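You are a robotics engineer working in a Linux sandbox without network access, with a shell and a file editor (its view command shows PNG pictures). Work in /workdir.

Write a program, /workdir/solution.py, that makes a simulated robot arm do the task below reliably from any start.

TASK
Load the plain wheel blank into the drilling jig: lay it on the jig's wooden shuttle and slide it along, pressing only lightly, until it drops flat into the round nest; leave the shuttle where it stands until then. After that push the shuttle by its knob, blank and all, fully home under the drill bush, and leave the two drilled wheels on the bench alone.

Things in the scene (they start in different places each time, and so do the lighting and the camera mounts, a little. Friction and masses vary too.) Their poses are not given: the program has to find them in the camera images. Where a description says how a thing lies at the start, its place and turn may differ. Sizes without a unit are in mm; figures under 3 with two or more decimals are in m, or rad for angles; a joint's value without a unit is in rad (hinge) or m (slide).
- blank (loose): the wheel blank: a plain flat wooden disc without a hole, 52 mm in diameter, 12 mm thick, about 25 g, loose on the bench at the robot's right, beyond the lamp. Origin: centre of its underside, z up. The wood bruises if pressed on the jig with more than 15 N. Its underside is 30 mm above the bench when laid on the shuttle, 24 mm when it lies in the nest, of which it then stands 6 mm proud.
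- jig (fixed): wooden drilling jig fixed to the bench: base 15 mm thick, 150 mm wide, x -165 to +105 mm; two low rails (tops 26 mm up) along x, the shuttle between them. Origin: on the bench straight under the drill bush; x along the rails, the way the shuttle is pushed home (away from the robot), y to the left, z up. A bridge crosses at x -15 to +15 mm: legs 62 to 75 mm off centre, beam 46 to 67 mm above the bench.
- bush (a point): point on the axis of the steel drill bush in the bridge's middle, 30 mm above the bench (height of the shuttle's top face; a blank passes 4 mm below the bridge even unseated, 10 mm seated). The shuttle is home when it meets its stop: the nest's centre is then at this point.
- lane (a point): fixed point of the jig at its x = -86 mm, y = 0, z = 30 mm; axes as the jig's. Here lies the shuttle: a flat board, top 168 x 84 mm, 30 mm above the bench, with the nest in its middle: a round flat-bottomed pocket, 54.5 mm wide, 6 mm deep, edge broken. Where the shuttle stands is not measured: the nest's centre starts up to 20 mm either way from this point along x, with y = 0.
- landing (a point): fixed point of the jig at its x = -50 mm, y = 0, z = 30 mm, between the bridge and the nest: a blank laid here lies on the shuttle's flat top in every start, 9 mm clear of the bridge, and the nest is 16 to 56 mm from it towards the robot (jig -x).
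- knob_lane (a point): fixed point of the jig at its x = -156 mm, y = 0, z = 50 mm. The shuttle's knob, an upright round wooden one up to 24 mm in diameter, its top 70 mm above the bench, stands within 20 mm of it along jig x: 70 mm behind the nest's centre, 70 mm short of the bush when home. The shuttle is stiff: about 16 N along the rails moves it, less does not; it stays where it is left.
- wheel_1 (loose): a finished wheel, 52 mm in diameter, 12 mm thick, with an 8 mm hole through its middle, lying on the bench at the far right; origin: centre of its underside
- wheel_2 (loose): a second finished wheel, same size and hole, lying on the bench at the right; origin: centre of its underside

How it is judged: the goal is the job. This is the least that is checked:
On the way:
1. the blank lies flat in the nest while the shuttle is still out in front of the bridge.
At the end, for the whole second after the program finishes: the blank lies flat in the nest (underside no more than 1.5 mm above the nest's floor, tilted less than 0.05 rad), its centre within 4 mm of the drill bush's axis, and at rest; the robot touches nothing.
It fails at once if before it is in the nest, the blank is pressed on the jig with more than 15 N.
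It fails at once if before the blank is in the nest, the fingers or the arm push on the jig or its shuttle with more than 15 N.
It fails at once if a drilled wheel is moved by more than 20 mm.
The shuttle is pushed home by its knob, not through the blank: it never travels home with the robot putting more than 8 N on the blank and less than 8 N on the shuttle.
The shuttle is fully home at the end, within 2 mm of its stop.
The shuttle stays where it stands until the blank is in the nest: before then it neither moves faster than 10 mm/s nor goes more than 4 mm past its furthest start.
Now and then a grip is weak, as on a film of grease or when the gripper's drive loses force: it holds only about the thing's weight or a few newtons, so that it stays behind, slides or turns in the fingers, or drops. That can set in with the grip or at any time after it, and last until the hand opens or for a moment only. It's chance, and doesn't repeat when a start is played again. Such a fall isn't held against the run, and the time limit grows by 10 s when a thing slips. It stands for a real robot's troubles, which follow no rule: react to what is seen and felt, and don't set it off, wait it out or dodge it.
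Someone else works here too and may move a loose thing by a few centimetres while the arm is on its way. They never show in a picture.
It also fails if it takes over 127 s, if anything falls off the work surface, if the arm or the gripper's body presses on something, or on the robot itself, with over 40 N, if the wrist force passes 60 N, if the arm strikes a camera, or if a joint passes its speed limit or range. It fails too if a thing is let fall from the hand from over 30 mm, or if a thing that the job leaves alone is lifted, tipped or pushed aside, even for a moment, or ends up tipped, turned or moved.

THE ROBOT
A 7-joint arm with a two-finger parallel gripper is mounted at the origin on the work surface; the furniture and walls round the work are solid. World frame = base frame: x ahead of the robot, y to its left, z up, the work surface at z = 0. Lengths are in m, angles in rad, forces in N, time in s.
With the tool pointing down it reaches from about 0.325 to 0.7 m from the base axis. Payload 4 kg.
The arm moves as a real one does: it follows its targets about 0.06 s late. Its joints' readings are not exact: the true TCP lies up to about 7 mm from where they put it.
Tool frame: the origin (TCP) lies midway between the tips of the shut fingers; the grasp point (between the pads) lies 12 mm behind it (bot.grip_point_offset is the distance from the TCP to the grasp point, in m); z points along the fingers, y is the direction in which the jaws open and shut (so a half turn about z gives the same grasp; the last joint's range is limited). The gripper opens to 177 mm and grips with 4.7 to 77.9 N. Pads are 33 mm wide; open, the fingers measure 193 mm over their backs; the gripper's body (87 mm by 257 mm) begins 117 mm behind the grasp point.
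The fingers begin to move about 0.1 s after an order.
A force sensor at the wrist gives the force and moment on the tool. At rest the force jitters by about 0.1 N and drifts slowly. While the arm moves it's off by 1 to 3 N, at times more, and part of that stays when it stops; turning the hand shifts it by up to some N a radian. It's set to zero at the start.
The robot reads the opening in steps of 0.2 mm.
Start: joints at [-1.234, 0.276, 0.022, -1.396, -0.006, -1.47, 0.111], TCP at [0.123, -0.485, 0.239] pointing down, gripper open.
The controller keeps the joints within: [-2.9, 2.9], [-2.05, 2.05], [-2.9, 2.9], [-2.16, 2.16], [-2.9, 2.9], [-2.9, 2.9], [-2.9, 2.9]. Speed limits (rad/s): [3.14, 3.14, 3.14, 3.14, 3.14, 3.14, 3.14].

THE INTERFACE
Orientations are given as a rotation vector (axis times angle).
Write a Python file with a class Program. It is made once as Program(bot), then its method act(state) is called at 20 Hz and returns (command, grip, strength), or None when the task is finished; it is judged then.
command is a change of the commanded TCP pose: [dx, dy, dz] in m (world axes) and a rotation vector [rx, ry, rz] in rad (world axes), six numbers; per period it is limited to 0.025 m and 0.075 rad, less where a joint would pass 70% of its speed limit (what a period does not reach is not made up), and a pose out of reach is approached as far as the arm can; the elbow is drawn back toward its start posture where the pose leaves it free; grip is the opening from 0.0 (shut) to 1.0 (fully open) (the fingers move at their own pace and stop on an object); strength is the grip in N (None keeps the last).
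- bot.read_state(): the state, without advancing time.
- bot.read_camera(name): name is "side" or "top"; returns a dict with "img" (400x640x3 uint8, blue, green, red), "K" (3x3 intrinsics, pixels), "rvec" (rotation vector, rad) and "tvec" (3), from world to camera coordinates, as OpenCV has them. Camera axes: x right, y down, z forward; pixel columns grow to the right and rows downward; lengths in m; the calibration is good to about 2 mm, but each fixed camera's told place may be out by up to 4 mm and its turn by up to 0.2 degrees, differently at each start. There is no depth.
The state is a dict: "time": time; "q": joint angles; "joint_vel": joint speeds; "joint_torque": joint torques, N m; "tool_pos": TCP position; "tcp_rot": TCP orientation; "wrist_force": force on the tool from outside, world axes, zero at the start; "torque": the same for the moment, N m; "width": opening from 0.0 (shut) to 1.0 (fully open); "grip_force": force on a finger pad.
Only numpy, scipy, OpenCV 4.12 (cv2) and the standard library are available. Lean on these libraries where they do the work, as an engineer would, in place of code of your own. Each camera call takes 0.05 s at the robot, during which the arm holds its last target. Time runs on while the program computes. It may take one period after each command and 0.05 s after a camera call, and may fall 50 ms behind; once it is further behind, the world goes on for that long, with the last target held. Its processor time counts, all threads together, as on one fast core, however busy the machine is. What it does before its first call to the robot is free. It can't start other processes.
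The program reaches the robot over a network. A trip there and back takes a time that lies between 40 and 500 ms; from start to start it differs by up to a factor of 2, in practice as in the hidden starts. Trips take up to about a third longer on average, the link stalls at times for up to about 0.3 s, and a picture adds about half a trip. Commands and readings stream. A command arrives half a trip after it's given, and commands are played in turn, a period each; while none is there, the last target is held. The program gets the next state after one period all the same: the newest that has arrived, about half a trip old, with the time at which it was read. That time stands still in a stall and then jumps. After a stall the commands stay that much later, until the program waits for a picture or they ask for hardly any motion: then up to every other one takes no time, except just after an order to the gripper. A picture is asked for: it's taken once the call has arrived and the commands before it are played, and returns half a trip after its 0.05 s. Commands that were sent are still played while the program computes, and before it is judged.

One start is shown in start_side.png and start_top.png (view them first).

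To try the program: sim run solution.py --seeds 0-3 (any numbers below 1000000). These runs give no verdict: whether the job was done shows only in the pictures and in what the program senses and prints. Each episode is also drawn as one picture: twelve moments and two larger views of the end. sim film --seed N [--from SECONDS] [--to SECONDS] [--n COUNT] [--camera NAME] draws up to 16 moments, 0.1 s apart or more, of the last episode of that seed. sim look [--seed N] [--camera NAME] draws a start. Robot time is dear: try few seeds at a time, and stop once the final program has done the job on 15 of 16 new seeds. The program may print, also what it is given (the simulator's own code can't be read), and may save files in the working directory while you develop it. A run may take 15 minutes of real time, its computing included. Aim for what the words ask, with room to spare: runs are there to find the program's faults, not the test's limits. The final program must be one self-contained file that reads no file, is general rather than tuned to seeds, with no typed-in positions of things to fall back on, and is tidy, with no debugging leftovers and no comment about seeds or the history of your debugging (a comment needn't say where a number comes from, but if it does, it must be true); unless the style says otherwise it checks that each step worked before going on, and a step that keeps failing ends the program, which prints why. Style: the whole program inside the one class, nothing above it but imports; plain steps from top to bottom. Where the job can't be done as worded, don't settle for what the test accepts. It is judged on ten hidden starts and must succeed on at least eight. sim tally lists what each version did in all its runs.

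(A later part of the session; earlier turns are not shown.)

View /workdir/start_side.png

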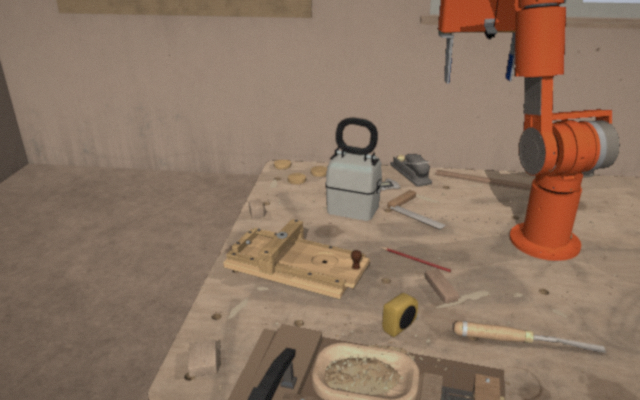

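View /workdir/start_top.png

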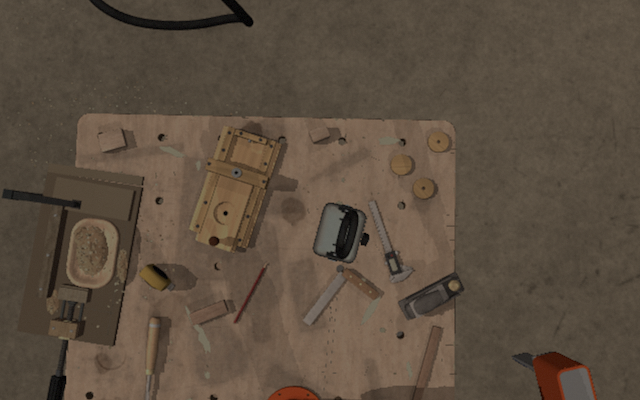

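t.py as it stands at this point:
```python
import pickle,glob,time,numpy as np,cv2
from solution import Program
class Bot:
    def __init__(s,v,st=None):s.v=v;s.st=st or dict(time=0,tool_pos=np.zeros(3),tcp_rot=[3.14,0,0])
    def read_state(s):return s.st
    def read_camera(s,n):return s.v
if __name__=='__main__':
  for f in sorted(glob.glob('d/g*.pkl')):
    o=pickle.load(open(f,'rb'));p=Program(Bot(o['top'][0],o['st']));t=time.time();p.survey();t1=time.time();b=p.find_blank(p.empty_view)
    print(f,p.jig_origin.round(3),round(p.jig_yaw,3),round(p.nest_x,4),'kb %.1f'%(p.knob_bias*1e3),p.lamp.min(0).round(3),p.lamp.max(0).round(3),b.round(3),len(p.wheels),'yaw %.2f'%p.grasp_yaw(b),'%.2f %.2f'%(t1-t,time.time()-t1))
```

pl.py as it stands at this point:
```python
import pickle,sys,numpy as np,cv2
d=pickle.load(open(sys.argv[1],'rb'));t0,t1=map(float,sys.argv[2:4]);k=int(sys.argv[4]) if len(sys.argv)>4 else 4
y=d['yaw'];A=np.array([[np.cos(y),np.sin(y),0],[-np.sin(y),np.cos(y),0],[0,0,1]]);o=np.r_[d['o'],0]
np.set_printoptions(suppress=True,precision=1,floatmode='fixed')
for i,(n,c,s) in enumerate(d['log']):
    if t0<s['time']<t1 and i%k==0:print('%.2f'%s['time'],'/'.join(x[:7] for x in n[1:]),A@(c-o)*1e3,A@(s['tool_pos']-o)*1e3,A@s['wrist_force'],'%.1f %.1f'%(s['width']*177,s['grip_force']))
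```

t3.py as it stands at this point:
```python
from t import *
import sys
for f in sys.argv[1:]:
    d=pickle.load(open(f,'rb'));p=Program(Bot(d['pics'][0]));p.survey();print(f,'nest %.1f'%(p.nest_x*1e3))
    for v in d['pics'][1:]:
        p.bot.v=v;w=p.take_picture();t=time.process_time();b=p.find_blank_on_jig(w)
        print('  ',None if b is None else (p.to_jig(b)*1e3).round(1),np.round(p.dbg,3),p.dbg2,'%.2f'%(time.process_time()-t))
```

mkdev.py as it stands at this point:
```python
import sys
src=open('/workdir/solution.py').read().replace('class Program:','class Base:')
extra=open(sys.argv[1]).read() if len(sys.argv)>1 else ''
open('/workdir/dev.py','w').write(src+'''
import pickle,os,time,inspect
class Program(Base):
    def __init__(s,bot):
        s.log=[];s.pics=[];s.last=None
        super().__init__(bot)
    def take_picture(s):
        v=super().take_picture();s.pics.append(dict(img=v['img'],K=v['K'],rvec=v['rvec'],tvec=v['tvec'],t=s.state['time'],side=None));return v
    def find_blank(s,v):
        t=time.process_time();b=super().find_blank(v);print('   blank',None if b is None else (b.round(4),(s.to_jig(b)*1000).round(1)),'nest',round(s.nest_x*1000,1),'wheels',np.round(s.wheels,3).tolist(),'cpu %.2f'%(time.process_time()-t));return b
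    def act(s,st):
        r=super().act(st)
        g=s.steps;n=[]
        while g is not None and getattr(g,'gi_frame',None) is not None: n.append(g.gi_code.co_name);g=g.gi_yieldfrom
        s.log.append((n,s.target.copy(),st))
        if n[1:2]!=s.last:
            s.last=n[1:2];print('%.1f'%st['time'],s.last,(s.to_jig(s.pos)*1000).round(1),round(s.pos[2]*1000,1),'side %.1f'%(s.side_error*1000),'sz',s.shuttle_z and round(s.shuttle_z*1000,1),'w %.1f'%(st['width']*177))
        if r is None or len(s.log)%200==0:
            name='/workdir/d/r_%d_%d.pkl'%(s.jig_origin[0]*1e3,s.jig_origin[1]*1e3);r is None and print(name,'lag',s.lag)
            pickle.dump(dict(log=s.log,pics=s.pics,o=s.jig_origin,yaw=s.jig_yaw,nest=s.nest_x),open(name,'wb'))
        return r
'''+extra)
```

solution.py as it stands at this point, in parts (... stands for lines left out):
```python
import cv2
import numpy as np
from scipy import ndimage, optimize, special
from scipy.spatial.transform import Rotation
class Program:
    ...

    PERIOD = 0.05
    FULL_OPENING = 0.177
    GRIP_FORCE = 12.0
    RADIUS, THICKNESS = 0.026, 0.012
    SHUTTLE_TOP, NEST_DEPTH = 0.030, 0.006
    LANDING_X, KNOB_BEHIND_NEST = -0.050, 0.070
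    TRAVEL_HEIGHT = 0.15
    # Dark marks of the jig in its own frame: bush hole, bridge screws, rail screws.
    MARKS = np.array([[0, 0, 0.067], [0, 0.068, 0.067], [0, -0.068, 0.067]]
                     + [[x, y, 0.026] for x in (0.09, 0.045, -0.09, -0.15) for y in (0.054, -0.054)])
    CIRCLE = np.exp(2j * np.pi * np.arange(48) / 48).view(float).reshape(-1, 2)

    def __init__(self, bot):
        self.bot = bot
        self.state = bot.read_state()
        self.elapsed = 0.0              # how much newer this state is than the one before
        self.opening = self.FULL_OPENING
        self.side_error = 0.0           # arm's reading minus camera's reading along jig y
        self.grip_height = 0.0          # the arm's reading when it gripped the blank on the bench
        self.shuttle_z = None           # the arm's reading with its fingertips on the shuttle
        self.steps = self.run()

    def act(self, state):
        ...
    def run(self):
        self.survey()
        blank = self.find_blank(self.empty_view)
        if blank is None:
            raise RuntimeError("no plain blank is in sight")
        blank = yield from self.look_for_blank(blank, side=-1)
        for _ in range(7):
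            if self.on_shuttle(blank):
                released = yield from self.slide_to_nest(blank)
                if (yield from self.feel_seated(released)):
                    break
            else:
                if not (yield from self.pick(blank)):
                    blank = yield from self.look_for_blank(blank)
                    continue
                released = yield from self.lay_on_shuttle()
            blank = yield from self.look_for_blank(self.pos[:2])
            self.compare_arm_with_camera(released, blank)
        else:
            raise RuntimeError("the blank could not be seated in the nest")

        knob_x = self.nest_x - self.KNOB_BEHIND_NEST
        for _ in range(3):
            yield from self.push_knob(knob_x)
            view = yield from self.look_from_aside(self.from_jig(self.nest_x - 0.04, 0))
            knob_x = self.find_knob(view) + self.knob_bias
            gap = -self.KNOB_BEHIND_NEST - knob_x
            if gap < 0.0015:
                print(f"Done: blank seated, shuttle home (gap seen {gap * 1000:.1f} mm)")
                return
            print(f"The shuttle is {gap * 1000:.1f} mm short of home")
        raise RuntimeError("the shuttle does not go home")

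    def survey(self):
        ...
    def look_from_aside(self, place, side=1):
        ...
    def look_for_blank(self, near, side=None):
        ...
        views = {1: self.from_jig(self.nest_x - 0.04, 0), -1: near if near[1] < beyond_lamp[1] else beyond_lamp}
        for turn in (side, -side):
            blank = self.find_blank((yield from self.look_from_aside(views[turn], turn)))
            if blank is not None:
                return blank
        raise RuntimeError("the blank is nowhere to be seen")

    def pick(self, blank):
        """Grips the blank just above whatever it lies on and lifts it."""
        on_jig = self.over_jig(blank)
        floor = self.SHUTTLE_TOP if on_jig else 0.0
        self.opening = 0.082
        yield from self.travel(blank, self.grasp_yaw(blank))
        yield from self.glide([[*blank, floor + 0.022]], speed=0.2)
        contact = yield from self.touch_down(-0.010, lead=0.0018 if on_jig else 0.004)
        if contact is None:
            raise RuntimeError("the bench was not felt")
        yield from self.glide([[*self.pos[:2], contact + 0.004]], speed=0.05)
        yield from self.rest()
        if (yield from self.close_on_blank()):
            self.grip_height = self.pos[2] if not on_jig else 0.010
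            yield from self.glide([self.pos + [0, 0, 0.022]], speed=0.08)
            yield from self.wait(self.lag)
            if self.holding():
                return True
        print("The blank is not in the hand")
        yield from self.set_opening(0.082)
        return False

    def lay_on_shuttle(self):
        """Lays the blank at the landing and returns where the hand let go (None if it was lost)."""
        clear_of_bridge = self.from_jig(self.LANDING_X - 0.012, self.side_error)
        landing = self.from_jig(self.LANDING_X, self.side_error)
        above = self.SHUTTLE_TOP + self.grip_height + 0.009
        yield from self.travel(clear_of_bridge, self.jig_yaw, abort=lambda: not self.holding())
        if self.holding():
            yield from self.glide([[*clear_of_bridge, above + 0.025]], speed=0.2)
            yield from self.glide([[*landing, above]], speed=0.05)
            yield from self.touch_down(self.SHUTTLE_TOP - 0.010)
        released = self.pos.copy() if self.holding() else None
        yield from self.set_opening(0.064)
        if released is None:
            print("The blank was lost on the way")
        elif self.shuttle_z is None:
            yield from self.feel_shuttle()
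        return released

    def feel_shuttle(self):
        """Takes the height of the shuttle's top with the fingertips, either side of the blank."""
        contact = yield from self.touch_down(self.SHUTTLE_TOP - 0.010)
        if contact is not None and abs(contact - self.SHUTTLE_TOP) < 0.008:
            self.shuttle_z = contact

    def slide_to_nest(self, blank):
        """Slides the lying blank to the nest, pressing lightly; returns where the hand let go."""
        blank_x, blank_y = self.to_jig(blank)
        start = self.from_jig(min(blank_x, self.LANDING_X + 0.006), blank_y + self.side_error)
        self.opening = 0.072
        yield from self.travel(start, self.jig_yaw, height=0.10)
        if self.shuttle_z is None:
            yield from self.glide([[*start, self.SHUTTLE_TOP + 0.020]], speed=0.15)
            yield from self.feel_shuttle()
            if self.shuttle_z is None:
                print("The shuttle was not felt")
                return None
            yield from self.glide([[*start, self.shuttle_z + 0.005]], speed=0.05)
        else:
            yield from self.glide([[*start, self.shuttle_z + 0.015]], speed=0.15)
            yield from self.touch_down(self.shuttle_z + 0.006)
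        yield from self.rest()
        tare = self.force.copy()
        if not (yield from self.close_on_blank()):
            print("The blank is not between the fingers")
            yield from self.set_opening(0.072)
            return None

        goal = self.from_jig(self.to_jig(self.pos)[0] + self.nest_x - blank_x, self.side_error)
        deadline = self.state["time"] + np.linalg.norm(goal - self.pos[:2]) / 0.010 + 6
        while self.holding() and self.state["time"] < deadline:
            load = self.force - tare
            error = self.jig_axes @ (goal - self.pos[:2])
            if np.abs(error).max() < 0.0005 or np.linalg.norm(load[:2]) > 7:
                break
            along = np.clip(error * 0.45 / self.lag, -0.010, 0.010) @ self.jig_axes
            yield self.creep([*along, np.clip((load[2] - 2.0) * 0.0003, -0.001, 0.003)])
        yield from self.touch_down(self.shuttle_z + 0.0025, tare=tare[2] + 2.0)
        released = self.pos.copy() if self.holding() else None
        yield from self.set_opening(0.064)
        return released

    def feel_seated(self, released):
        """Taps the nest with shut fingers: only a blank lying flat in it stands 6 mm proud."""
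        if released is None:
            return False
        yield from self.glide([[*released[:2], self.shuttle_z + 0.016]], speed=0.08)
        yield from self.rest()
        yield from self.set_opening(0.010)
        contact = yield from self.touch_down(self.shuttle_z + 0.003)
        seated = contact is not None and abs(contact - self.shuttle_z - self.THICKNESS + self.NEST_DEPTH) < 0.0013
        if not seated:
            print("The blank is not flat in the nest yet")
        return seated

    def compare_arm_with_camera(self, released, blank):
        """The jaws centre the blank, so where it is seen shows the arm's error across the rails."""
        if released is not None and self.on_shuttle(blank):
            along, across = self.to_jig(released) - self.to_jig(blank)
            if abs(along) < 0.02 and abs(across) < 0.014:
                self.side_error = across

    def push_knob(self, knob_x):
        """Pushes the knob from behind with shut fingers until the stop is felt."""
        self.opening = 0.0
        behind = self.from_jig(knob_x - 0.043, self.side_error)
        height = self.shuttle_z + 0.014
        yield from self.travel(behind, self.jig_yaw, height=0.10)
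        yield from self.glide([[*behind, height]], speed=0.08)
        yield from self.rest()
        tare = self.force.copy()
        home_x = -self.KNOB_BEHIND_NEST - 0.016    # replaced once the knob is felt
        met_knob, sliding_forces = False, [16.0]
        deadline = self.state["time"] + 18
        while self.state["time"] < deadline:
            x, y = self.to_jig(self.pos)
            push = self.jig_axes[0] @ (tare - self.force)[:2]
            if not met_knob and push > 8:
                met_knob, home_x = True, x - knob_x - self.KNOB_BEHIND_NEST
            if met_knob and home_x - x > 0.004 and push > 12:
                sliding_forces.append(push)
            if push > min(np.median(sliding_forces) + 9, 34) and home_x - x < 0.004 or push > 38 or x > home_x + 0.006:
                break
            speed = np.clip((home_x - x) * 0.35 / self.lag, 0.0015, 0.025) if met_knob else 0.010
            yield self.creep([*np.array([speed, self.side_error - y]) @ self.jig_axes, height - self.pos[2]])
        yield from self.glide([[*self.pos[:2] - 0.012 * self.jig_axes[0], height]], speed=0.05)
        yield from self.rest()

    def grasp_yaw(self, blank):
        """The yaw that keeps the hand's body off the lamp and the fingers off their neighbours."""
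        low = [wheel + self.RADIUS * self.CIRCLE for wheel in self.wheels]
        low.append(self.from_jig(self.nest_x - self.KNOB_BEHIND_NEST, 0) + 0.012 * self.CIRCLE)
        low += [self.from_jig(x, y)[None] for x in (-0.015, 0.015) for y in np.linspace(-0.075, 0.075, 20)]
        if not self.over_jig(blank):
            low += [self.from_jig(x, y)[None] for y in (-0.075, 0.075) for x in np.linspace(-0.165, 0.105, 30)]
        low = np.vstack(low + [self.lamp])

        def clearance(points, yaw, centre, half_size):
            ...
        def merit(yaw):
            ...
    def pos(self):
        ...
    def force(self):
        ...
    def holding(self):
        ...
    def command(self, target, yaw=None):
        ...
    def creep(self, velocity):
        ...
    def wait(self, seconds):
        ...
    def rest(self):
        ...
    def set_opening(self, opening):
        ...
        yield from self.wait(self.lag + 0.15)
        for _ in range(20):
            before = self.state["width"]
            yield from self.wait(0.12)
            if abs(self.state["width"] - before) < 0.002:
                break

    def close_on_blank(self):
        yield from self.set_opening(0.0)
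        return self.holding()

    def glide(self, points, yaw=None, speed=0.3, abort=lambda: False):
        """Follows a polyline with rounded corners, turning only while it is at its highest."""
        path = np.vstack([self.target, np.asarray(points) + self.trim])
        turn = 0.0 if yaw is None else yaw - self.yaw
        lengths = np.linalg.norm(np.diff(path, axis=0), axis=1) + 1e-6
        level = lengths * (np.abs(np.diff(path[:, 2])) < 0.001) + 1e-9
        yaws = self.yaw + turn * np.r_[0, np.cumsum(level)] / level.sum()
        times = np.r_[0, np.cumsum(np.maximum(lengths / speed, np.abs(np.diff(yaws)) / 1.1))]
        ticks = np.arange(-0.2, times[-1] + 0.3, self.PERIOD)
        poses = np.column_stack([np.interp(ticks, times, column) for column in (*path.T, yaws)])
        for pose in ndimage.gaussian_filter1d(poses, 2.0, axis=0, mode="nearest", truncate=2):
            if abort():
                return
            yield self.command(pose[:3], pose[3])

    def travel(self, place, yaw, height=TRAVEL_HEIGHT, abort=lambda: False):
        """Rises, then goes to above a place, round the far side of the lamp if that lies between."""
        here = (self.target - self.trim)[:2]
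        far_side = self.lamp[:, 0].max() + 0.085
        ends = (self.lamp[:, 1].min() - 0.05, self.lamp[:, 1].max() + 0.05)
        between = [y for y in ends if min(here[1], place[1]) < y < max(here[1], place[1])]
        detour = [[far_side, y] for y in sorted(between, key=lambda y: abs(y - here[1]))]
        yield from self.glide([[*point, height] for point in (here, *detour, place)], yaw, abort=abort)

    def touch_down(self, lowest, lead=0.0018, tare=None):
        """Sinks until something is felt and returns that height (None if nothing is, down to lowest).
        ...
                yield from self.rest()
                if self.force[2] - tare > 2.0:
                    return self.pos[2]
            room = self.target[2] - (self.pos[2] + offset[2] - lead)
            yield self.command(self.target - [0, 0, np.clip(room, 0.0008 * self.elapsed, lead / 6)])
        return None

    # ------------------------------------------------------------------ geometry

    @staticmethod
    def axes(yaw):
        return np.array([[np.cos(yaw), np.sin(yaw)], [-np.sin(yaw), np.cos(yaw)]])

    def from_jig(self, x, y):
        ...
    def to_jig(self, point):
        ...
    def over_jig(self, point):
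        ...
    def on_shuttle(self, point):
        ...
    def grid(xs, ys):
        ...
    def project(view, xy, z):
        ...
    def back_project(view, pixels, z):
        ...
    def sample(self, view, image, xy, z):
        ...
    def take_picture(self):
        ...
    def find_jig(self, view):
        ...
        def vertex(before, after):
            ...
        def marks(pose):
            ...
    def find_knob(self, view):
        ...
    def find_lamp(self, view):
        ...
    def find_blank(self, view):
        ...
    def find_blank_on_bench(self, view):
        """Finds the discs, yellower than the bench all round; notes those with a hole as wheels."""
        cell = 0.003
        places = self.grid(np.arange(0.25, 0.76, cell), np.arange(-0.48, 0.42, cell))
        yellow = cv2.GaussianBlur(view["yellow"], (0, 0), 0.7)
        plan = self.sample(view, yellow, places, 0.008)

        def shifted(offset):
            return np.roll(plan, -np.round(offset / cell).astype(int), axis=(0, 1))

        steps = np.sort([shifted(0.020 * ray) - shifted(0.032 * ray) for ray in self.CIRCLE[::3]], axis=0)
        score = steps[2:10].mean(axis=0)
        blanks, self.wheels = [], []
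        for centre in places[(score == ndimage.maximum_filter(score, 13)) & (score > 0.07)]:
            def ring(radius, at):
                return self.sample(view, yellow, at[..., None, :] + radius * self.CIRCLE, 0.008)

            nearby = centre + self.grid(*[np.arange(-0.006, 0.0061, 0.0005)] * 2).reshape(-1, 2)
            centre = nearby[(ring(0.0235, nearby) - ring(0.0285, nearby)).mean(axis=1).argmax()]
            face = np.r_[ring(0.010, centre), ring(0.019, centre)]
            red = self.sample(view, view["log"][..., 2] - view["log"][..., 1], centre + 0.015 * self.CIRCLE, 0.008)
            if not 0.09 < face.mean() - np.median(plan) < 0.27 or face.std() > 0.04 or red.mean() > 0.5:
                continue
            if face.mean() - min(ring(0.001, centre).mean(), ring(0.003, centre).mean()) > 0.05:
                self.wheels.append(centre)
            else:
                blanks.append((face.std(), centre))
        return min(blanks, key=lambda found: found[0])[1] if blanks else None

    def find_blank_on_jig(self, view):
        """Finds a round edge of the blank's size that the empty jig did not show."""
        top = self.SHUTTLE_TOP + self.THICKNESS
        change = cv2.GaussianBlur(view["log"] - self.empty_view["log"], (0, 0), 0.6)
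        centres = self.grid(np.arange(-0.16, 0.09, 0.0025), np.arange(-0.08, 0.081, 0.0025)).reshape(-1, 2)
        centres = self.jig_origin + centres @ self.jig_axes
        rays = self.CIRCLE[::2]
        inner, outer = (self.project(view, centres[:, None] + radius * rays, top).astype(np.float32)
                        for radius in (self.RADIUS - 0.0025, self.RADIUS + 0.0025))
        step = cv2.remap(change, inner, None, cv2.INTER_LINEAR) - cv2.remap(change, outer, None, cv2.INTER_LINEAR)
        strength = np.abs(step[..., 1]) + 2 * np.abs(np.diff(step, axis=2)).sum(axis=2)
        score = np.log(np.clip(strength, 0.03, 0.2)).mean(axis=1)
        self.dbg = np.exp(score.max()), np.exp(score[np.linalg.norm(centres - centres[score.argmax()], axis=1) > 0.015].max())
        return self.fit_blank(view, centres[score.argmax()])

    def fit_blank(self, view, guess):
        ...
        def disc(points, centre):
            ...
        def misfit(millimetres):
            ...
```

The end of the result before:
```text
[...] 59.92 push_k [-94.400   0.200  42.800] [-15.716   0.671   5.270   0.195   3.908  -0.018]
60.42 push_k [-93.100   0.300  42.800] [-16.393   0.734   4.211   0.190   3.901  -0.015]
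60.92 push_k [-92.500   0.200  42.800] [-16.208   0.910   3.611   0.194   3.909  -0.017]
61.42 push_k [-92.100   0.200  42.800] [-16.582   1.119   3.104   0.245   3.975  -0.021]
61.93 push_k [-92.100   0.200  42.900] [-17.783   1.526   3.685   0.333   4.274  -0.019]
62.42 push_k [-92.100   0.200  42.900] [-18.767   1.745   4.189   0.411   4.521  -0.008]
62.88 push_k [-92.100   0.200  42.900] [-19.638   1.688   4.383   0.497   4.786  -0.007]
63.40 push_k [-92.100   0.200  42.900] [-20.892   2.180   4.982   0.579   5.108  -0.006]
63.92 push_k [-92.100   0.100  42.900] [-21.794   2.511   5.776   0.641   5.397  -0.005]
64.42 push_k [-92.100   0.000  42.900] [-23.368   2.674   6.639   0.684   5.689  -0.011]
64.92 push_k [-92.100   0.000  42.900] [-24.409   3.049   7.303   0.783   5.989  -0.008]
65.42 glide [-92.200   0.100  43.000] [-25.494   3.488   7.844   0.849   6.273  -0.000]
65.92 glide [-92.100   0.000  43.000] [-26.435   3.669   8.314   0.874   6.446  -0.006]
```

```bash
cd /workdir; cat > t4.py <<'E'
from t import *
from scipy import special,optimize
import sys
def costmap(s,view,guess,sig,wl,lin,grad,fs):
    sunk = np.linalg.norm(guess - s.from_jig(s.nest_x, 0)) < 0.008
    top = .042 - (0.006 if sunk else 0)
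    window = s.grid(*[np.arange(-16, 17)] * 2).reshape(-1, 2)
    pixels = np.round(s.project(view, guess, top)).astype(int) + window[(np.linalg.norm(window, axis=1) < 16.5)&(np.linalg.norm(window, axis=1) >6)]
    on_face, on_floor = (s.back_project(view, pixels, z) - guess for z in (top, .03))
    seen, empty = (v["img"][pixels[:, 1], pixels[:, 0]].astype(float) for v in (view, s.empty_view))
    mix = np.array([[0, -1, 1], [-1, 1, 0], [0, wl, 0]]).T / np.median(empty, axis=0)[:, None]
    seen, empty = seen @ mix, empty @ mix
    disc=lambda P,c:special.ndtr((.026 - np.linalg.norm(P - c, axis=1)) / sig)
    def misfit(mm):
        c,so=mm.reshape(2,2)/1e3
        face = disc(on_face, c);body = np.maximum(face, disc(on_floor, c))
        shadow = np.maximum(disc(on_floor, c + so), body) - body
        r=[.002*mm[2:]]
        for ch in range(3):
            A=np.c_[empty[:,ch]*(1-body),1-body,shadow,face,body-face]
            if lin:A=np.c_[A,(body - face)[:, None] * on_face]
            if grad:A=np.c_[A,face[:, None] * on_face]
            r.append(seen[:,ch]-A@np.linalg.lstsq(A,seen[:,ch],rcond=None)[0])
        return np.concatenate(r)
    fits=[optimize.least_squares(misfit,np.r_[c,-c],loss='soft_l1',f_scale=fs,max_nfev=15,xtol=1e-2) for c in 3*s.CIRCLE[::8]]
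    f=min(fits,key=lambda f:f.cost)
    return (s.to_jig(guess+f.x[:2]/1e3)*1e3-[s.nest_x*1e3*sunk,0]).round(1),f.cost
cases=[]
for f,idx in(('4a',(2,3,4,5)),('5a',(2,4,5,6,8)),('11a',(2,)),('1a',(2,))):
    d=pickle.load(open('d/k_%s.pkl'%f,'rb'));p=Program(Bot(d['pics'][0]));p.survey()
    for i in idx:
        p.bot.v=d['pics'][i];w=p.take_picture();cases.append((p,w,p.find_blank_on_jig(w)))
for prm in [(.0016,.3,1,0,.02),(.0012,.3,1,0,.02),(.0016,.3,0,0,.02),(.0016,1,1,0,.02),(.0012,1,1,1,.02),(.0016,1,1,1,.05),(.0012,1,0,1,.05),(.0016,2,1,1,.1),(.002,1,1,1,.05)]:
    r=[costmap(*c,*prm) for c in cases];print(prm,' '.join('%.1f,%.1f'%tuple(a) for a,b in r),'%.2f'%sum(b for a,b in r))
p,w,b=cases[4];u=p.project(w,b,.04).astype(int);im=w['img'][u[1]-20:u[1]+20,u[0]-20:u[0]+20];e=p.empty_view['img'][u[1]-20:u[1]+20,u[0]-20:u[0]+20]
cv2.imwrite('d/all.png',cv2.resize(np.hstack([im]+[cv2.cvtColor(np.clip((im[...,c].astype(int)-e[...,c])*4+128,0,255).astype('u1'),8) for c in range(3)]),None,fx=9,fy=9,interpolation=0))
E
python3 t4.py; cat > fs.py <<'E'
import pickle,sys,numpy as np,itertools
for f in sys.argv[1:]:
    d=pickle.load(open(f,'rb'));o=[]
    for k,g in itertools.groupby(d['log'],key=lambda e:tuple(e[0][1:3])):
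        g=list(g);F=np.array([e[2]['wrist_force'] for e in g]);m=np.linalg.norm(F,axis=1).max()
        if m>7.5 and 'travel' not in k and 'look' not in k[0]:o.append('%s@%.0f:%.0f'%('/'.join(x[:5] for x in k),g[0][2]['time'],m))
    print(f,*o)
E
python3 fs.py d/k_*; python3 pl.py d/k_11a.pkl 8.5 13.5 4;python3 pl.py d/k_11a.pkl 19.5 23 4
```

View /workdir/d/all.png

```text
(0.0016, 0.3, 1, 0, 0.02) -52.9,-7.5 -0.5,0.3 -0.3,-0.7 -0.7,0.9 -43.5,-5.6 -0.4,-0.4 -0.4,1.1 -0.0,-0.1 -0.9,0.1 -55.7,-8.9 -55.3,0.1 1.55
(0.0012, 0.3, 1, 0, 0.02) -52.9,-7.4 -0.9,0.5 -0.3,-0.7 -0.9,1.0 -43.5,-5.6 -0.3,-0.4 -0.7,2.0 -0.0,-0.1 -1.4,0.5 -55.7,-8.7 -55.2,0.1 1.56
(0.0016, 0.3, 0, 0, 0.02) -52.9,-7.3 -0.8,0.4 -0.4,-0.6 -0.6,0.9 -43.4,-5.3 -0.4,-0.3 -0.2,1.0 -0.1,0.1 -1.0,0.2 -55.6,-8.8 -55.1,0.1 1.60
(0.0016, 1, 1, 0, 0.02) -52.7,-7.4 -0.6,0.4 -0.4,-0.6 -0.7,1.0 -43.2,-5.6 -0.4,-0.4 -0.7,1.8 0.0,-0.0 -0.9,0.1 -55.6,-8.5 -55.1,0.4 3.30
(0.0012, 1, 1, 1, 0.02) -52.5,-7.1 -1.0,0.7 -0.5,-0.5 -1.2,1.5 -43.0,-5.9 -0.2,-0.6 0.8,2.7 0.1,-0.2 -0.7,-0.1 -55.7,-8.4 -55.1,0.3 2.93
(0.0016, 1, 1, 1, 0.05) -52.6,-7.3 -0.8,0.6 -0.5,-0.5 -0.8,1.2 -43.0,-5.8 -0.2,-0.6 -0.4,1.6 0.2,-0.2 -0.9,-0.1 -55.7,-8.5 -55.2,0.4 4.20
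(0.0012, 1, 0, 1, 0.05) -52.5,-7.2 -0.8,0.6 -0.4,-0.4 -0.9,2.1 -43.0,-5.2 -0.1,-0.4 0.7,2.8 0.2,-0.1 -0.8,-0.0 -55.6,-8.2 -54.6,0.2 4.39
(0.0016, 2, 1, 1, 0.1) -52.7,-7.3 -0.6,0.5 -0.5,-0.5 -0.7,1.1 -43.0,-5.8 -0.2,-0.6 -0.1,0.8 0.2,-0.2 -0.9,-0.1 -55.7,-8.4 -55.2,0.5 12.95
(0.002, 1, 1, 1, 0.05) -52.6,-7.3 -1.1,2.4 -0.4,-1.3 -1.0,2.8 -43.0,-5.7 -0.1,-0.6 0.3,2.7 0.3,-0.2 -1.0,-0.1 -55.8,-8.7 -55.2,0.4 4.76
d/k_11a.pkl pick/touch@5:21 pick/glide@10:21 pick/rest@10:14 lay_o/touch@17:10 lay_o/set_o@21:18 lay_o/feel_@22:27 slide@38:11 feel_/touch@48:11 push_@56:31 push_/glide@66:32
d/k_1a.pkl pick/touch@6:20 pick/glide@10:21 pick/rest@11:12 lay_o/set_o@23:8 slide@37:11 feel_/touch@46:11 push_@52:26 push_/glide@65:28
d/k_4a.pkl pick/glide@4:10 pick/touch@6:13 pick/shift@12:12 lay_o/touch@23:8 lay_o/set_o@30:14 slide/touch@36:8 slide/shift@45:8 feel_/touch@56:9 slide/close@75:10 slide/set_o@76:11 slide/close@92:9 slide/close@109:8 slide/touch@111:13 slide/set_o@112:13 feel_/glide@113:8 feel_/touch@116:11
d/k_5a.pkl pick/touch@6:10 pick/glide@10:12 lay_o/touch@18:9 lay_o/set_o@22:15 lay_o/feel_@23:21 slide@38:10 slide/touch@45:8 slide/set_o@47:8 slide/close@64:13 slide/set_o@64:13 slide/close@78:15 slide/set_o@79:37 slide/close@92:15 slide/set_o@93:30 slide/glide@98:9 slide/close@107:14 slide/set_o@108:36 slide/close@122:12 slide/set_o@124:30
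8.55 pick/touch_d [ 149.3 -350.4   -1.5] [ 146.8 -352.7    4.6] [-0.1 -0.2  0.0] 82.1 0.0
8.72 pick/touch_d [ 149.3 -350.4   -3.5] [ 146.8 -352.8    2.6] [-0.5 -0.1 -0.0] 82.1 0.0
8.95 pick/touch_d [ 149.3 -350.4   -6.0] [ 146.8 -352.7    0.1] [-0.1 -0.5  0.4] 82.1 0.0
9.15 pick/touch_d/rest/wait [ 149.3 -350.4   -6.7] [ 147.0 -352.8   -0.7] [-0.6 -0.4  7.1] 82.1 3.3
9.33 pick/touch_d/rest/wait [ 149.3 -350.4   -6.7] [ 147.2 -353.0   -0.8] [-3.7  0.3 17.1] 82.1 8.3
9.54 pick/glide [ 149.3 -350.4   -6.7] [ 147.2 -353.0   -0.8] [-5.1  0.4 20.0] 81.9 9.8
9.70 pick/glide [ 149.3 -350.5   -4.9] [ 147.2 -353.0   -0.8] [-5.0  0.3 19.9] 81.9 9.7
9.96 pick/glide [ 149.3 -350.6    0.1] [ 147.2 -353.0   -0.8] [-4.9  0.5 19.6] 81.9 9.5
10.13 pick/glide [ 149.3 -350.6    1.0] [ 147.1 -353.0   -0.9] [-4.4  0.4 19.2] 81.9 9.3
10.30 pick/rest/wait [ 149.3 -350.6    1.0] [ 147.0 -352.9   -0.7] [-0.6 -0.1 10.4] 82.1 4.8
10.54 pick/rest/wait [ 149.3 -350.6    1.0] [ 146.9 -352.7   -0.6] [1.4 0.3 5.5] 82.1 2.7
10.75 pick/close_o/set_ope/wait [ 149.3 -350.6    1.0] [ 146.9 -352.7   -0.6] [1.2 0.2 5.7] 82.1 2.7
10.94 pick/close_o/set_ope/wait [ 149.3 -350.6    1.0] [ 146.8 -352.7   -0.6] [ 1.2 -0.1  5.7] 82.1 2.8
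11.14 pick/close_o/set_ope/wait [ 149.3 -350.6    1.0] [ 146.6 -351.9   -0.7] [1.0 0.2 3.9] 68.3 2.4
11.35 pick/close_o/set_ope/wait [ 149.3 -350.6    1.0] [ 144.5 -352.6   -0.3] [ 0.3 -0.1  0.1] 51.4 12.0
11.55 pick/glide [ 149.3 -350.6    1.2] [ 145.8 -352.6    1.5] [ 0.0 -0.3 -0.4] 51.4 12.0
11.75 pick/glide [ 148.8 -350.5    6.4] [ 146.5 -352.7    2.3] [ 0.5 -0.2 -0.1] 51.4 12.0
11.95 pick/glide [ 147.6 -350.3   17.9] [ 146.8 -352.8    2.7] [ 0.3  0.1 -0.0] 51.4 12.0
12.14 pick/glide [ 147.3 -350.3   20.7] [ 146.1 -353.0    7.9] [0.2 0.2 0.6] 51.4 12.0
12.32 pick/wait [ 147.3 -350.3   20.7] [ 145.6 -353.3   18.9] [ 0.7 -0.3 -0.2] 51.4 12.0
12.55 lay_on_/travel/glide [ 147.3 -350.3   20.7] [ 144.9 -353.1   22.5] [-0.2 -0.1 -0.1] 51.4 12.0
12.74 lay_on_/travel/glide [ 147.3 -350.3   31.8] [ 144.9 -353.1   22.5] [ 0.1 -0.1 -0.5] 51.4 12.0
12.94 lay_on_/travel/glide [ 147.3 -350.3   80.7] [ 144.9 -353.0   22.6] [-0.2 -0.1 -0.5] 51.4 12.0
13.11 lay_on_/travel/glide [ 145.3 -342.3  132.5] [ 143.8 -353.2   27.6] [-1.1 -1.2 -0.4] 51.4 12.0
13.36 lay_on_/travel/glide [ 134.1 -298.9  147.7] [ 145.3 -353.2   82.5] [0.5 0.8 5.6] 51.4 12.0
19.56 lay_on_/touch_d [-47.9   2.4  30.0] [-50.2   0.2  33.5] [ 0.1 -0.1  0.1] 51.4 12.0
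19.76 lay_on_/touch_d [-47.9   2.4  29.5] [-50.3   0.1  33.0] [ 0.3 -0.2 -0.2] 51.4 12.0
19.93 lay_on_/touch_d [-47.9   2.4  28.8] [-50.2   0.2  32.3] [ 0.4 -0.6  0.3] 51.4 12.0
20.15 lay_on_/touch_d [-47.9   2.4  28.1] [-50.2   0.2  31.6] [ 0.4 -0.3 -0.2] 51.4 12.0
20.32 lay_on_/touch_d [-47.9   2.4  27.6] [-50.1   0.2  31.1] [ 0.4 -0.1 -0.2] 51.4 12.0
20.55 lay_on_/touch_d [-47.9   2.4  26.8] [-50.0   0.3  30.3] [ 0.1 -0.2 -0.1] 51.4 12.0
20.75 lay_on_/touch_d [-47.9   2.4  26.3] [-50.0   0.4  29.8] [-0.0 -0.2 -0.2] 51.4 12.0
20.93 lay_on_/touch_d/rest/wait [-47.9   2.4  26.2] [-50.0   0.3  29.6] [-0.4 -0.0  3.7] 51.4 12.0
21.14 lay_on_/touch_d/rest/wait [-47.9   2.4  26.2] [-50.0   0.4  29.5] [-0.2  0.5  8.4] 51.4 12.0
21.36 lay_on_/set_ope/wait [-47.9   2.4  26.2] [-50.0   0.4  29.5] [-0.0  0.5 10.2] 51.4 12.0
21.54 lay_on_/set_ope/wait [-47.9   2.4  26.2] [-50.0   0.4  29.5] [ 0.1  0.6 10.6] 51.4 12.0
21.76 lay_on_/set_ope/wait [-47.9   2.4  26.2] [-50.0   0.4  29.5] [-0.1  0.5 11.4] 51.4 12.0
21.93 lay_on_/set_ope/wait [-47.9   2.4  26.2] [-49.7  -4.6  29.5] [-7.3 -4.6 14.9] 61.9 7.2
22.16 lay_on_/set_ope/wait [-47.9   2.4  26.2] [-49.7  -5.6  29.5] [-6.2 -6.5 15.2] 63.9 7.5
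22.29 lay_on_/feel_sh/touch_d/rest/wait [-47.9   2.4  26.2] [-49.7  -5.6  29.5] [-6.0 -6.0 15.5] 63.9 7.7
22.54 lay_on_/feel_sh/touch_d/rest/wait [-47.9   2.4  26.2] [-49.7  -5.7  29.5] [-4.8 -5.3 15.8] 63.9 7.8
22.73 lay_on_/feel_sh/touch_d [-47.9   2.4  25.6] [-49.8  -5.7  29.5] [-4.3 -5.0 15.9] 63.9 7.8
22.94 lay_on_/feel_sh/touch_d [-47.9   2.4  24.4] [-49.8  -5.7  29.5] [-3.8 -4.5 16.0] 63.9 7.9
```

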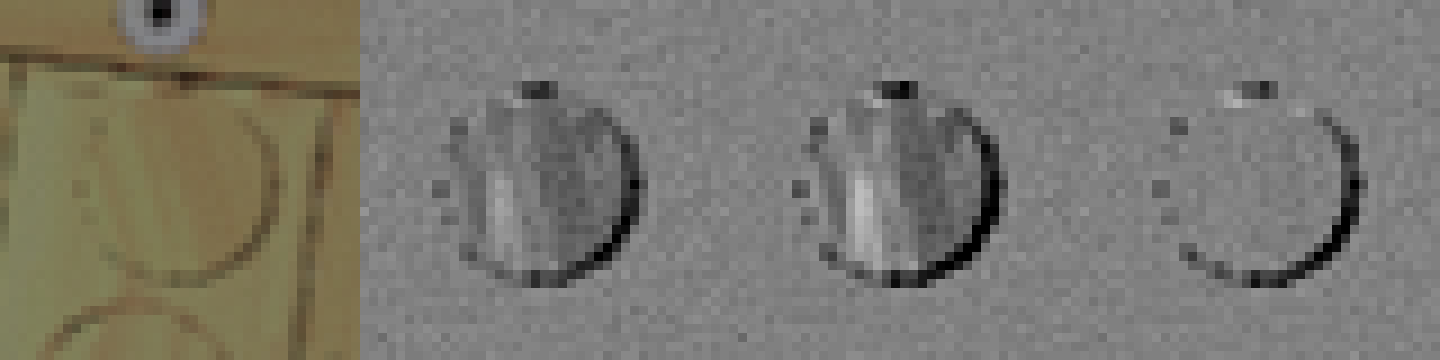

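```bash
cd /workdir; python3 - <<'E'
s=open('solution.py').read()
def sub(a,b,new):
    global s
    i=s.index(a);j=s.index(b,i) if b else len(s);s=s[:i]+new+s[j:]
def rep(a,b):
    global s
    assert a in s,a
    s=s.replace(a,b)
rep("if (yield from self.feel_seated(released)):","if (yield from self.feel_seated()):")
sub('    def pick(','    def compare_arm','''    def pick(self, blank):
        """Grips the blank just above whatever it lies on and lifts it."""
        on_jig = self.over_jig(blank)
        self.opening = 0.082
        yield from self.travel(blank, self.grasp_yaw(blank))
        yield from self.glide([[*blank, 0.022 + on_jig * self.SHUTTLE_TOP]], speed=0.2)
        contact = yield from self.touch_down(-0.010, overrun=0.001 if on_jig else 0.0025)
        if contact is None:
            raise RuntimeError("the bench was not felt")
        yield from self.back_off(contact + 0.0035)
        if (yield from self.close_on_blank()):
            self.grip_height = 0.010 if on_jig else self.pos[2]
            yield from self.glide([self.pos + [0, 0, 0.022]], speed=0.08)
            yield from self.wait(self.lag)
            if self.holding():
                return True
        print("The blank is not in the hand")
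        yield from self.let_go(self.pos[2] + 0.008)
        return False

    def lay_on_shuttle(self):
        """Lays the blank at the landing and returns where the hand let go (None if it was lost)."""
        clear_of_bridge = self.from_jig(self.LANDING_X - 0.012, self.side_error)
        landing = self.from_jig(self.LANDING_X - 0.002, self.side_error)
        above = self.SHUTTLE_TOP + self.grip_height + 0.008
        yield from self.travel(clear_of_bridge, self.jig_yaw, abort=lambda: not self.holding())
        if self.holding():
            yield from self.glide([[*clear_of_bridge, above + 0.025]], speed=0.2)
            yield from self.glide([[*landing, above]], speed=0.05)
            yield from self.touch_down(self.SHUTTLE_TOP - 0.010)
        if not self.holding():
            print("The blank was lost on the way")
            return None
        released = self.pos.copy()
        yield from self.let_go(released[2] + 0.003)
        if self.shuttle_z is None:
            yield from self.feel_shuttle()
        return released

    def feel_shuttle(self):
        """Takes the height of the shuttle's top with the fingertips, either side of the blank."""
        contact = yield from self.touch_down(self.SHUTTLE_TOP - 0.010)
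        if contact is not None and abs(contact - self.SHUTTLE_TOP) < 0.008:
            self.shuttle_z = contact

    def slide_to_nest(self, blank):
        """Slides the lying blank until it sinks into the nest; returns where the hand let go."""
        blank_x, blank_y = self.to_jig(blank)
        tipped_in = np.hypot(blank_x - self.nest_x, blank_y) < 0.008
        tare = yield from self.grip_on_shuttle(blank_x, blank_y, 0.0025 if tipped_in else 0.005)
        if tare is None:
            print("The blank is not between the fingers")
            yield from self.let_go(self.pos[2] + 0.008)
            return None
        sunk_z = self.pos[2] - 0.002
        goal = self.from_jig(self.to_jig(self.pos)[0] + self.nest_x - blank_x, self.side_error)
        for _ in range(4):
            yield from self.drag(goal, tare, sunk_z)
            if tipped_in or not self.holding():
                break
            rim = yield from self.feel_rim(tare, sunk_z)
            if rim is None:
                break
            goal = self.pos[:2] - 0.003 * rim
        released = self.pos.copy() if self.holding() else None
        yield from self.let_go(self.shuttle_z + 0.015)
        return released

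    def grip_on_shuttle(self, x, y, height):
        """Grips the blank across the rails; returns the unloaded wrist force (None on a miss)."""
        x = min(x + 0.004, self.LANDING_X + 0.010)
        start = self.from_jig(x, y + self.side_error)
        self.opening = 0.072
        yield from self.travel(start, self.jig_yaw, height=0.10)
        if self.shuttle_z is None:
            yield from self.glide([[*start, self.SHUTTLE_TOP + 0.020]], speed=0.15)
            yield from self.feel_shuttle()
            if self.shuttle_z is None:
                return None
            yield from self.back_off(self.shuttle_z + 0.008)
        else:
            yield from self.glide([[*start, self.shuttle_z + 0.015]], speed=0.15)
            if (yield from self.touch_down(self.shuttle_z + 0.011)) is not None:
                return None
        # Arriving in the direction of the slide takes up the joints' friction, which
        # would otherwise make the hand dip as it sets off.
        end = self.from_jig(x - 0.007, y + self.side_error)
        yield from self.glide([[*start, self.shuttle_z + height + 0.002], [*end, self.shuttle_z + height]], speed=0.02)
        yield from self.rest()
        tare = (yield from self.mean_wrench())[:3]
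        return tare if (yield from self.close_on_blank()) else None

    def drag(self, goal, tare, sunk_z):
        """Slides the gripped blank to the goal, pressing with about 2 N."""
        deadline = self.state["time"] + np.linalg.norm(goal - self.pos[:2]) / 0.010 + 4
        while self.holding() and self.state["time"] < deadline:
            load = self.force - tare
            error = self.jig_axes @ (goal - self.pos[:2])
            left = np.abs(error).max()
            if left < 0.0006 or (left < 0.004 and self.pos[2] < sunk_z) or np.linalg.norm(load[:2]) > 7:
                break
            velocity = np.clip(error * 0.45 / self.lag, -0.010, 0.010) @ self.jig_axes
            yield self.creep([*velocity, np.clip((load[2] - 2.0) * 0.0003, -0.001, 0.003)])

    def feel_rim(self, tare, sunk_z):
        """Presses a little more. Returns the direction in which the blank rests on the nest's
        rim, or None if it sinks in or the direction cannot be told."""
        yield from self.rest()
        before = yield from self.mean_wrench()
        if self.pos[2] < sunk_z or before[2] - tare[2] > 5:
            return None
        if (yield from self.touch_down(sunk_z, overrun=0.0007, tare=before[2])) is None:
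            return None
        fx, fy, fz, mx, my, _ = (yield from self.mean_wrench()) - before
        lever = self.SENSOR_TO_TIPS + 0.005
        support = np.array([-my - lever * fx, mx - lever * fy]) / max(fz, 1.0)
        distance = np.linalg.norm(support)
        return support / distance if fz > 2 and 0.008 < distance < 0.05 else None

    def feel_seated(self):
        """Taps the nest with shut fingers: only a blank lying flat in it stands 6 mm proud."""
        seated = False
        if self.shuttle_z is not None and abs(self.to_jig(self.pos)[0] - self.nest_x) < 0.02:
            if self.pos[2] < self.shuttle_z + 0.0135:
                yield from self.back_off(self.shuttle_z + 0.015)
            yield from self.set_opening(0.010)
            contact = yield from self.touch_down(self.shuttle_z + 0.003)
            proud = self.THICKNESS - self.NEST_DEPTH
            seated = contact is not None and abs(contact - self.shuttle_z - proud) < 0.0013
        if not seated:
            print("The blank is not flat in the nest yet")
        return seated

''')
sub('        met_knob, sliding','        yield from self.glide([[*self.pos[:2] - 0.012','''        met_knob = False
        deadline = self.state["time"] + 15
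        while self.state["time"] < deadline:
            x, y = self.to_jig(self.pos)
            push = self.jig_axes[0] @ (tare - self.force)[:2]
            if not met_knob and push > 8:
                met_knob, home_x = True, x - knob_x - self.KNOB_BEHIND_NEST
            if push > 26 or x > home_x + 0.008:
                break
            speed = np.clip((home_x - x) * 0.4 / self.lag, 0.005, 0.020) if met_knob else 0.012
            yield self.creep([*np.array([speed, self.side_error - y]) @ self.jig_axes, height - self.pos[2]])
        yield from self.wait(0.2)
''')
sub('    def close_on_blank','    def glide','''    def close_on_blank(self):
        yield from self.set_opening(0.040)
        return self.holding()

    def let_go(self, height):
        """Frees the blank, rises, and only then opens wider: loaded fingertips would drag the hand."""
        if self.holding():
            yield from self.set_opening(2 * self.RADIUS + 0.004)
        yield from self.back_off(height)
        self.opening = 0.064

    def back_off(self, height):
        """Rises to a height by way of a little more, since the joints stick on very short moves."""
        place = self.pos[:2]
        yield from self.glide([[*place, height + 0.005], [*place, height]], speed=0.025)
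        yield from self.rest()

    def mean_wrench(self):
        samples = []
        for _ in range(6):
            yield self.command(self.target)
            samples.append(np.r_[self.force, self.state["torque"]])
        return np.mean(samples, axis=0)

''')
rep('turning only while it is at its highest','turning the hand along its horizontal parts')
rep("level = lengths * (np.abs(np.diff(path[:, 2])) < 0.001) + 1e-9","level = np.linalg.norm(np.diff(path[:, :2], axis=0), axis=1) + 1e-9")
sub('        here = (self.target - self.trim)','    # ------------------------------------------------------------------ geometry','''        *here, z = self.target - self.trim
        far_side = self.lamp[:, 0].max() + 0.085
        ends = (self.lamp[:, 1].min() - 0.05, self.lamp[:, 1].max() + 0.05)
        between = [y for y in ends if min(here[1], place[1]) < y < max(here[1], place[1])]
        detour = [[far_side, y, self.TRAVEL_HEIGHT] for y in sorted(between, key=lambda y: abs(y - here[1]))]
        yield from self.glide([[*here, max(z, height)], *detour, [*place, height]], yaw, abort=abort)

    def touch_down(self, lowest, overrun=0.001, tare=None):
        """Sinks until something is felt and returns that height (None if nothing is, down to lowest).

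        The overrun is how far the target moves on before the contact is reported.
        """
        if tare is None:
            yield from self.rest()
            tare = self.force[2]
            self.trim = self.target - self.pos
        while self.pos[2] > lowest:
            if self.force[2] - tare > 1.6:
                yield from self.rest()
                if self.force[2] - tare > 2.0:
                    return self.pos[2]
            yield self.creep([0, 0, -overrun / self.lag])
        return None

''')
rep("    TRAVEL_HEIGHT = 0.15\n","    TRAVEL_HEIGHT = 0.15\n    SENSOR_TO_TIPS = 0.269\n")
rep("        self.side_error = 0.0 ","        self.wheels = []\n        self.side_error = 0.0 ")
rep("blanks, self.wheels = [], []","blanks = []")
rep("                self.wheels.append(centre)\n","                self.wheels = [w for w in self.wheels if np.linalg.norm(w - centre) > 0.05] + [centre]\n")
rep("np.arange(-0.16, 0.09, 0.0025), np.arange(-0.08, 0.081, 0.0025)","np.arange(-0.16, 0.10, 0.0025), np.arange(-0.11, 0.08, 0.0025)")
sub("        score = np.log(np.clip(strength",None,'''        score = np.exp(np.log(np.clip(strength, 0.03, 0.2)).mean(axis=1))
        return self.fit_blank(view, centres[score.argmax()]) if score.max() > 0.10 else None

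    def fit_blank(self, view, guess):
        """Refines the centre by painting the blank's face, wall and shadow over the empty jig."""
        tipped_in = np.linalg.norm(guess - self.from_jig(self.nest_x, 0)) < 0.008
        top = self.SHUTTLE_TOP + self.THICKNESS - tipped_in * 0.004
        window = self.grid(*[np.arange(-16, 17)] * 2).reshape(-1, 2)
        reach = np.linalg.norm(window, axis=1)
        pixels = np.round(self.project(view, guess, top)).astype(int) + window[(reach > 5) & (reach < 16.5)]
        on_face, on_floor = (self.back_project(view, pixels, z) - guess for z in (top, self.SHUTTLE_TOP))
        seen, empty = (v["img"][pixels[:, 1], pixels[:, 0]].astype(float) for v in (view, self.empty_view))
        # Two colour differences, and brightness with less weight: grain and shadows disturb it.
        mix = np.array([[0, -1, 1], [-1, 1, 0], [0, 0.5, 0]]).T / np.median(empty, axis=0)[:, None]
        seen, empty = seen @ mix, empty @ mix

        def disc(points, centre):
            return special.ndtr((self.RADIUS - np.linalg.norm(points - centre, axis=1)) / 0.0016)

        def misfit(millimetres):
            centre, shadow_offset = millimetres.reshape(2, 2) / 1000
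            face = disc(on_face, centre)
            body = np.maximum(face, disc(on_floor, centre))
            shadow = np.maximum(disc(on_floor, centre + shadow_offset), body) - body
            residuals = [0.002 * millimetres[2:]]
            for channel in range(3):
                paint = np.c_[empty[:, channel] * (1 - body), 1 - body, shadow, face, body - face]
                residuals.append(seen[:, channel] - paint @ np.linalg.lstsq(paint, seen[:, channel], rcond=None)[0])
            return np.concatenate(residuals)

        starts = [np.r_[size * ray, -3 * ray] for size in (1, 5) for ray in self.CIRCLE[::8]]
        fits = [optimize.least_squares(misfit, start, loss="soft_l1", f_scale=0.02, max_nfev=12, xtol=1e-2)
                for start in starts]
        return guess + min(fits, key=lambda fit: fit.cost).x[:2] / 1000
''')
open('solution.py','w').write(s)
s=open('t3.py').read().replace("np.round(p.dbg,3),p.dbg2,","");open('t3.py','w').write(s)
s=open('mkdev.py').read()
s=s.replace("    def act(s,st):","""    def feel_rim(s,*a):
        z=s.pos[2];r=yield from super().feel_rim(*a);print('   rim',None if r is None else (s.jig_axes@r).round(2),(s.to_jig(s.pos)*1e3).round(1),'dz %.1f'%((s.pos[2]-a[1]-.002)*1e3));return r
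    def act(s,st):""").replace("import pickle,os","np.set_printoptions(suppress=True)\nimport pickle,os")
open('mkdev.py','w').write(s)
E
python3 t3.py d/k_*; rm d/r_*; python3 mkdev.py;  sim run dev.py --seeds 5-8; python3 fs.py d/r_*
```

```text
d/k_11a.pkl nest -100.0
   None 0.09
   [-55.6  -8.6] 0.49
   [-115.7    6.3] 0.55
d/k_1a.pkl nest -93.3
   None 0.07
   [-55.    0.3] 0.42
   [-105.8    2.3] 0.52
d/k_4a.pkl nest -81.1
   None 0.07
   [-52.8  -7.3] 0.45
   [-81.8   0.3] 0.49
   [-81.5  -0.8] 0.49
   [-81.7   0.8] 0.51
   [-81.7   0.6] 0.46
d/k_5a.pkl nest -103.4
   None 0.06
   [-43.   -5.8] 0.47
   [-103.6    1.8] 0.52
   [-103.8   -0.3] 0.53
   [-103.7    1. ] 0.44
   [-103.5    0. ] 0.51
   [-103.7    0.9] 0.55
   [-1.044e+02  1.000e-01] 0.51
seed 5: ran (79.78 s, 0.28 s of it while the program computed)
  peaks (forces smoothed over 0.04 s; joint_speed as a share of its limit): {'wrist_N': 37.75, 'joint_speed': 0.24}
  printed:
       blank (array([ 0.6385, -0.1215]), array([  84.5, -260. ])) nest -103.4 wheels [[0.612, -0.351], [0.694, -0.335]] cpu 0.06
    0.0 ['look_for_blank'] [-377.1 -685.1] 236.9 side 0.0 sz None w 177.0
       blank (array([ 0.6385, -0.122 ]), array([  84.6, -260.5])) nest -103.4 wheels [[0.612, -0.351], [0.694, -0.335]] cpu 0.16
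    2.2 ['pick'] [ -92.1 -498.1] 157.2 side 0.0 sz None w 177.0
    15.4 ['lay_on_shuttle'] [  82.4 -262. ] 25.0 side 0.0 sz None w 51.4
    31.8 ['look_for_blank'] [-52.   -0.2] 29.4 side 0.0 sz 29.4 w 64.1
       blank (array([0.542 , 0.1475]), array([-46.1,  -5.8])) nest -103.4 wheels [[0.612, -0.351], [0.694, -0.335]] cpu 0.52
    33.9 ['slide_to_nest'] [-287.3  157.3] 199.2 side 5.8 sz 29.4 w 64.1
       rim None [-105.8    5.8] dz -2.1
    55.0 ['feel_seated'] [-105.9    5.7] 44.7 side 5.8 sz 29.4 w 56.0
    61.5 ['push_knob'] [-105.8    5.6] 35.3 side 5.8 sz 29.4 w 9.9
    76.1 ['look_from_aside'] [-107.3    6.6] 43.3 side 5.8 sz 29.4 w 0.6
    Done: blank seated, shuttle home (gap seen 0.6 mm)
    78.0 [] [-293.8  160.5] 201.4 side 5.8 sz 29.4 w 0.6
    /workdir/d/r_588_147.pkl lag 0.45
seed 6: ran (73.11 s, 0.34 s of it while the program computed)
  peaks (forces smoothed over 0.04 s; joint_speed as a share of its limit): {'wrist_N': 38.53, 'joint_speed': 0.42}
  printed:
       blank (array([ 0.6465, -0.2715]), array([  86.7, -495.2])) nest -66.5 wheels [[0.586, -0.351], [0.65, -0.355]] cpu 0.06
    0.0 ['look_for_blank'] [-417.3 -744.5] 236.9 side 0.0 sz None w 177.0
       blank (array([ 0.6465, -0.2715]), array([  86.7, -495.2])) nest -66.5 wheels [[0.586, -0.351], [0.65, -0.355]] cpu 0.11
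    2.0 ['pick'] [-208.5 -645.4] 174.5 side 0.0 sz None w 177.0
    15.5 ['lay_on_shuttle'] [  84.1 -498. ] 24.6 side 0.0 sz None w 51.4
    31.1 ['look_for_blank'] [-52.2   0.3] 29.3 side 0.0 sz 29.3 w 64.1
       blank (array([0.553 , 0.2245]), array([-42.7,  -7.4])) nest -66.5 wheels [[0.586, -0.351], [0.65, -0.355]] cpu 0.63
    33.3 ['slide_to_nest'] [-307.5  117.3] 198.8 side 7.2 sz 29.3 w 64.1
       rim None [-70.6   7.3] dz -2.1
    51.7 ['feel_seated'] [-70.7   7.2] 44.5 side 7.2 sz 29.3 w 56.0
    57.3 ['push_knob'] [-70.7   7.2] 35.2 side 7.2 sz 29.3 w 9.9
    69.2 ['look_from_aside'] [-108.8    7. ] 43.4 side 7.2 sz 29.3 w 0.6
    Done: blank seated, shuttle home (gap seen -0.5 mm)
    71.1 [] [-292.3  107.4] 201.6 side 7.2 sz 29.3 w 0.6
    /workdir/d/r_596_228.pkl lag 0.3667
seed 7: ran (75.63 s, 0.28 s of it while the program computed)
  peaks (forces smoothed over 0.04 s; joint_speed as a share of its limit): {'wrist_N': 39.73, 'joint_speed': 0.46}
  printed:
       blank (array([ 0.522, -0.255]), array([  -8.7, -430.6])) nest -93.6 wheels [[0.43, -0.308], [0.668, -0.32]] cpu 0.06
    0.0 ['look_for_blank'] [-363.7 -719. ] 236.9 side 0.0 sz None w 177.0
       blank (array([ 0.522, -0.255]), array([  -8.7, -430.6])) nest -93.6 wheels [[0.43, -0.308], [0.668, -0.32]] cpu 0.09
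    1.9 ['pick'] [-162.9 -614.3] 167.9 side 0.0 sz None w 177.0
    15.0 ['lay_on_shuttle'] [ -11.3 -432.9] 24.9 side 0.0 sz None w 51.4
    30.9 ['look_for_blank'] [-51.8   0.1] 29.3 side 0.0 sz 29.3 w 64.1
       blank (array([0.5517, 0.171 ]), array([-47.2,  -5.3])) nest -93.6 wheels [[0.43, -0.308], [0.668, -0.319]] cpu 0.51
    33.0 ['slide_to_nest'] [-299.1  129.5] 199.5 side 5.1 sz 29.3 w 64.1
       rim None [-96.5   5.3] dz -2.2
    52.5 ['feel_seated'] [-96.2   5.4] 45.8 side 5.1 sz 29.3 w 56.0
    58.5 ['push_knob'] [-96.1   5.2] 35.2 side 5.1 sz 29.3 w 9.9
    71.8 ['look_from_aside'] [-109.1    4.9] 43.3 side 5.1 sz 29.3 w 0.6
    Done: blank seated, shuttle home (gap seen 0.4 mm)
    73.7 [] [-304.4  129.1] 201.5 side 5.1 sz 29.3 w 0.6
    /workdir/d/r_599_168.pkl lag 0.35
seed 8: ran (81.19 s, 0.28 s of it while the program computed)
  peaks (forces smoothed over 0.04 s; joint_speed as a share of its limit): {'wrist_N': 36.76, 'joint_speed': 0.29}; upsets: ['blank was moved 16 mm at 3.1 s']
  printed:
       blank (array([ 0.48  , -0.2845]), array([-176.5, -528.2])) nest -71.0 wheels [[0.565, -0.32], [0.66, -0.323]] cpu 0.07
    0.0 ['look_for_blank'] [-559.7 -663.4] 236.9 side 0.0 sz None w 177.0
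       blank (array([ 0.48  , -0.2845]), array([-176.5, -528.2])) nest -71.0 wheels [[0.565, -0.32], [0.66, -0.323]] cpu 0.08
    1.8 ['pick'] [-334.4 -646.3] 158.3 side 0.0 sz None w 177.0
    The blank is not in the hand
    13.2 ['look_for_blank'] [-179.8 -529.4] 22.7 side 0.0 sz None w 40.0
       blank (array([ 0.488, -0.271]), array([-166.4, -516.3])) nest -71.0 wheels [[0.565, -0.32], [0.66, -0.323]] cpu 0.10
    14.8 ['pick'] [-298.8 -632. ] 150.4 side 0.0 sz None w 64.1
    25.8 ['lay_on_shuttle'] [-166.5 -516.8] 24.6 side 0.0 sz None w 51.4
    41.2 ['look_for_blank'] [-51.2   0.5] 29.3 side 0.0 sz 29.3 w 64.1
       blank (array([0.5122, 0.2507]), array([-53.3,  -6.4])) nest -71.0 wheels [[0.565, -0.32], [0.66, -0.323]] cpu 0.47
    43.3 ['slide_to_nest'] [-266.4  167.2] 199.0 side 6.5 sz 29.3 w 64.1
       rim None [-73.6   6.6] dz -2.7
    59.6 ['feel_seated'] [-73.3   6.5] 45.4 side 6.5 sz 29.3 w 56.0
    65.2 ['push_knob'] [-73.2   6.4] 35.2 side 6.5 sz 29.3 w 9.9
    77.5 ['look_from_aside'] [-106.3    6.5] 43.4 side 6.5 sz 29.3 w 0.6
    Done: blank seated, shuttle home (gap seen 0.0 mm)
    79.3 [] [-266.2  164. ] 201.5 side 6.5 sz 29.3 w 0.6
    /workdir/d/r_563_266.pkl lag 0.35
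seed 5 drawn, picture: /workdir/pics/film_23_5.png
seed 6 drawn, picture: /workdir/pics/film_23_6.png
seed 7 drawn, picture: /workdir/pics/film_23_7.png
seed 8 drawn, picture: /workdir/pics/film_23_8.png
4 run
d/r_563_266.pkl pick/touch@5:15 pick/back_@8:16 pick/touch@18:14 pick/back_@22:14 lay_o/let_g@35:8 push_@68:31 push_/wait@76:34 push_/glide@76:36
d/r_588_147.pkl pick/touch@5:10 pick/back_@12:10 push_@64:33 push_/wait@74:36 push_/glide@74:38
d/r_596_228.pkl pick/touch@6:13 pick/back_@12:14 lay_o/let_g@24:8 lay_o/feel_@27:8 push_@60:34 push_/wait@67:36 push_/glide@67:39
d/r_599_168.pkl pick/touch@6:17 pick/back_@11:17 lay_o/let_g@25:9 feel_/touch@54:8 push_@61:34 push_/wait@70:37 push_/glide@70:40
```

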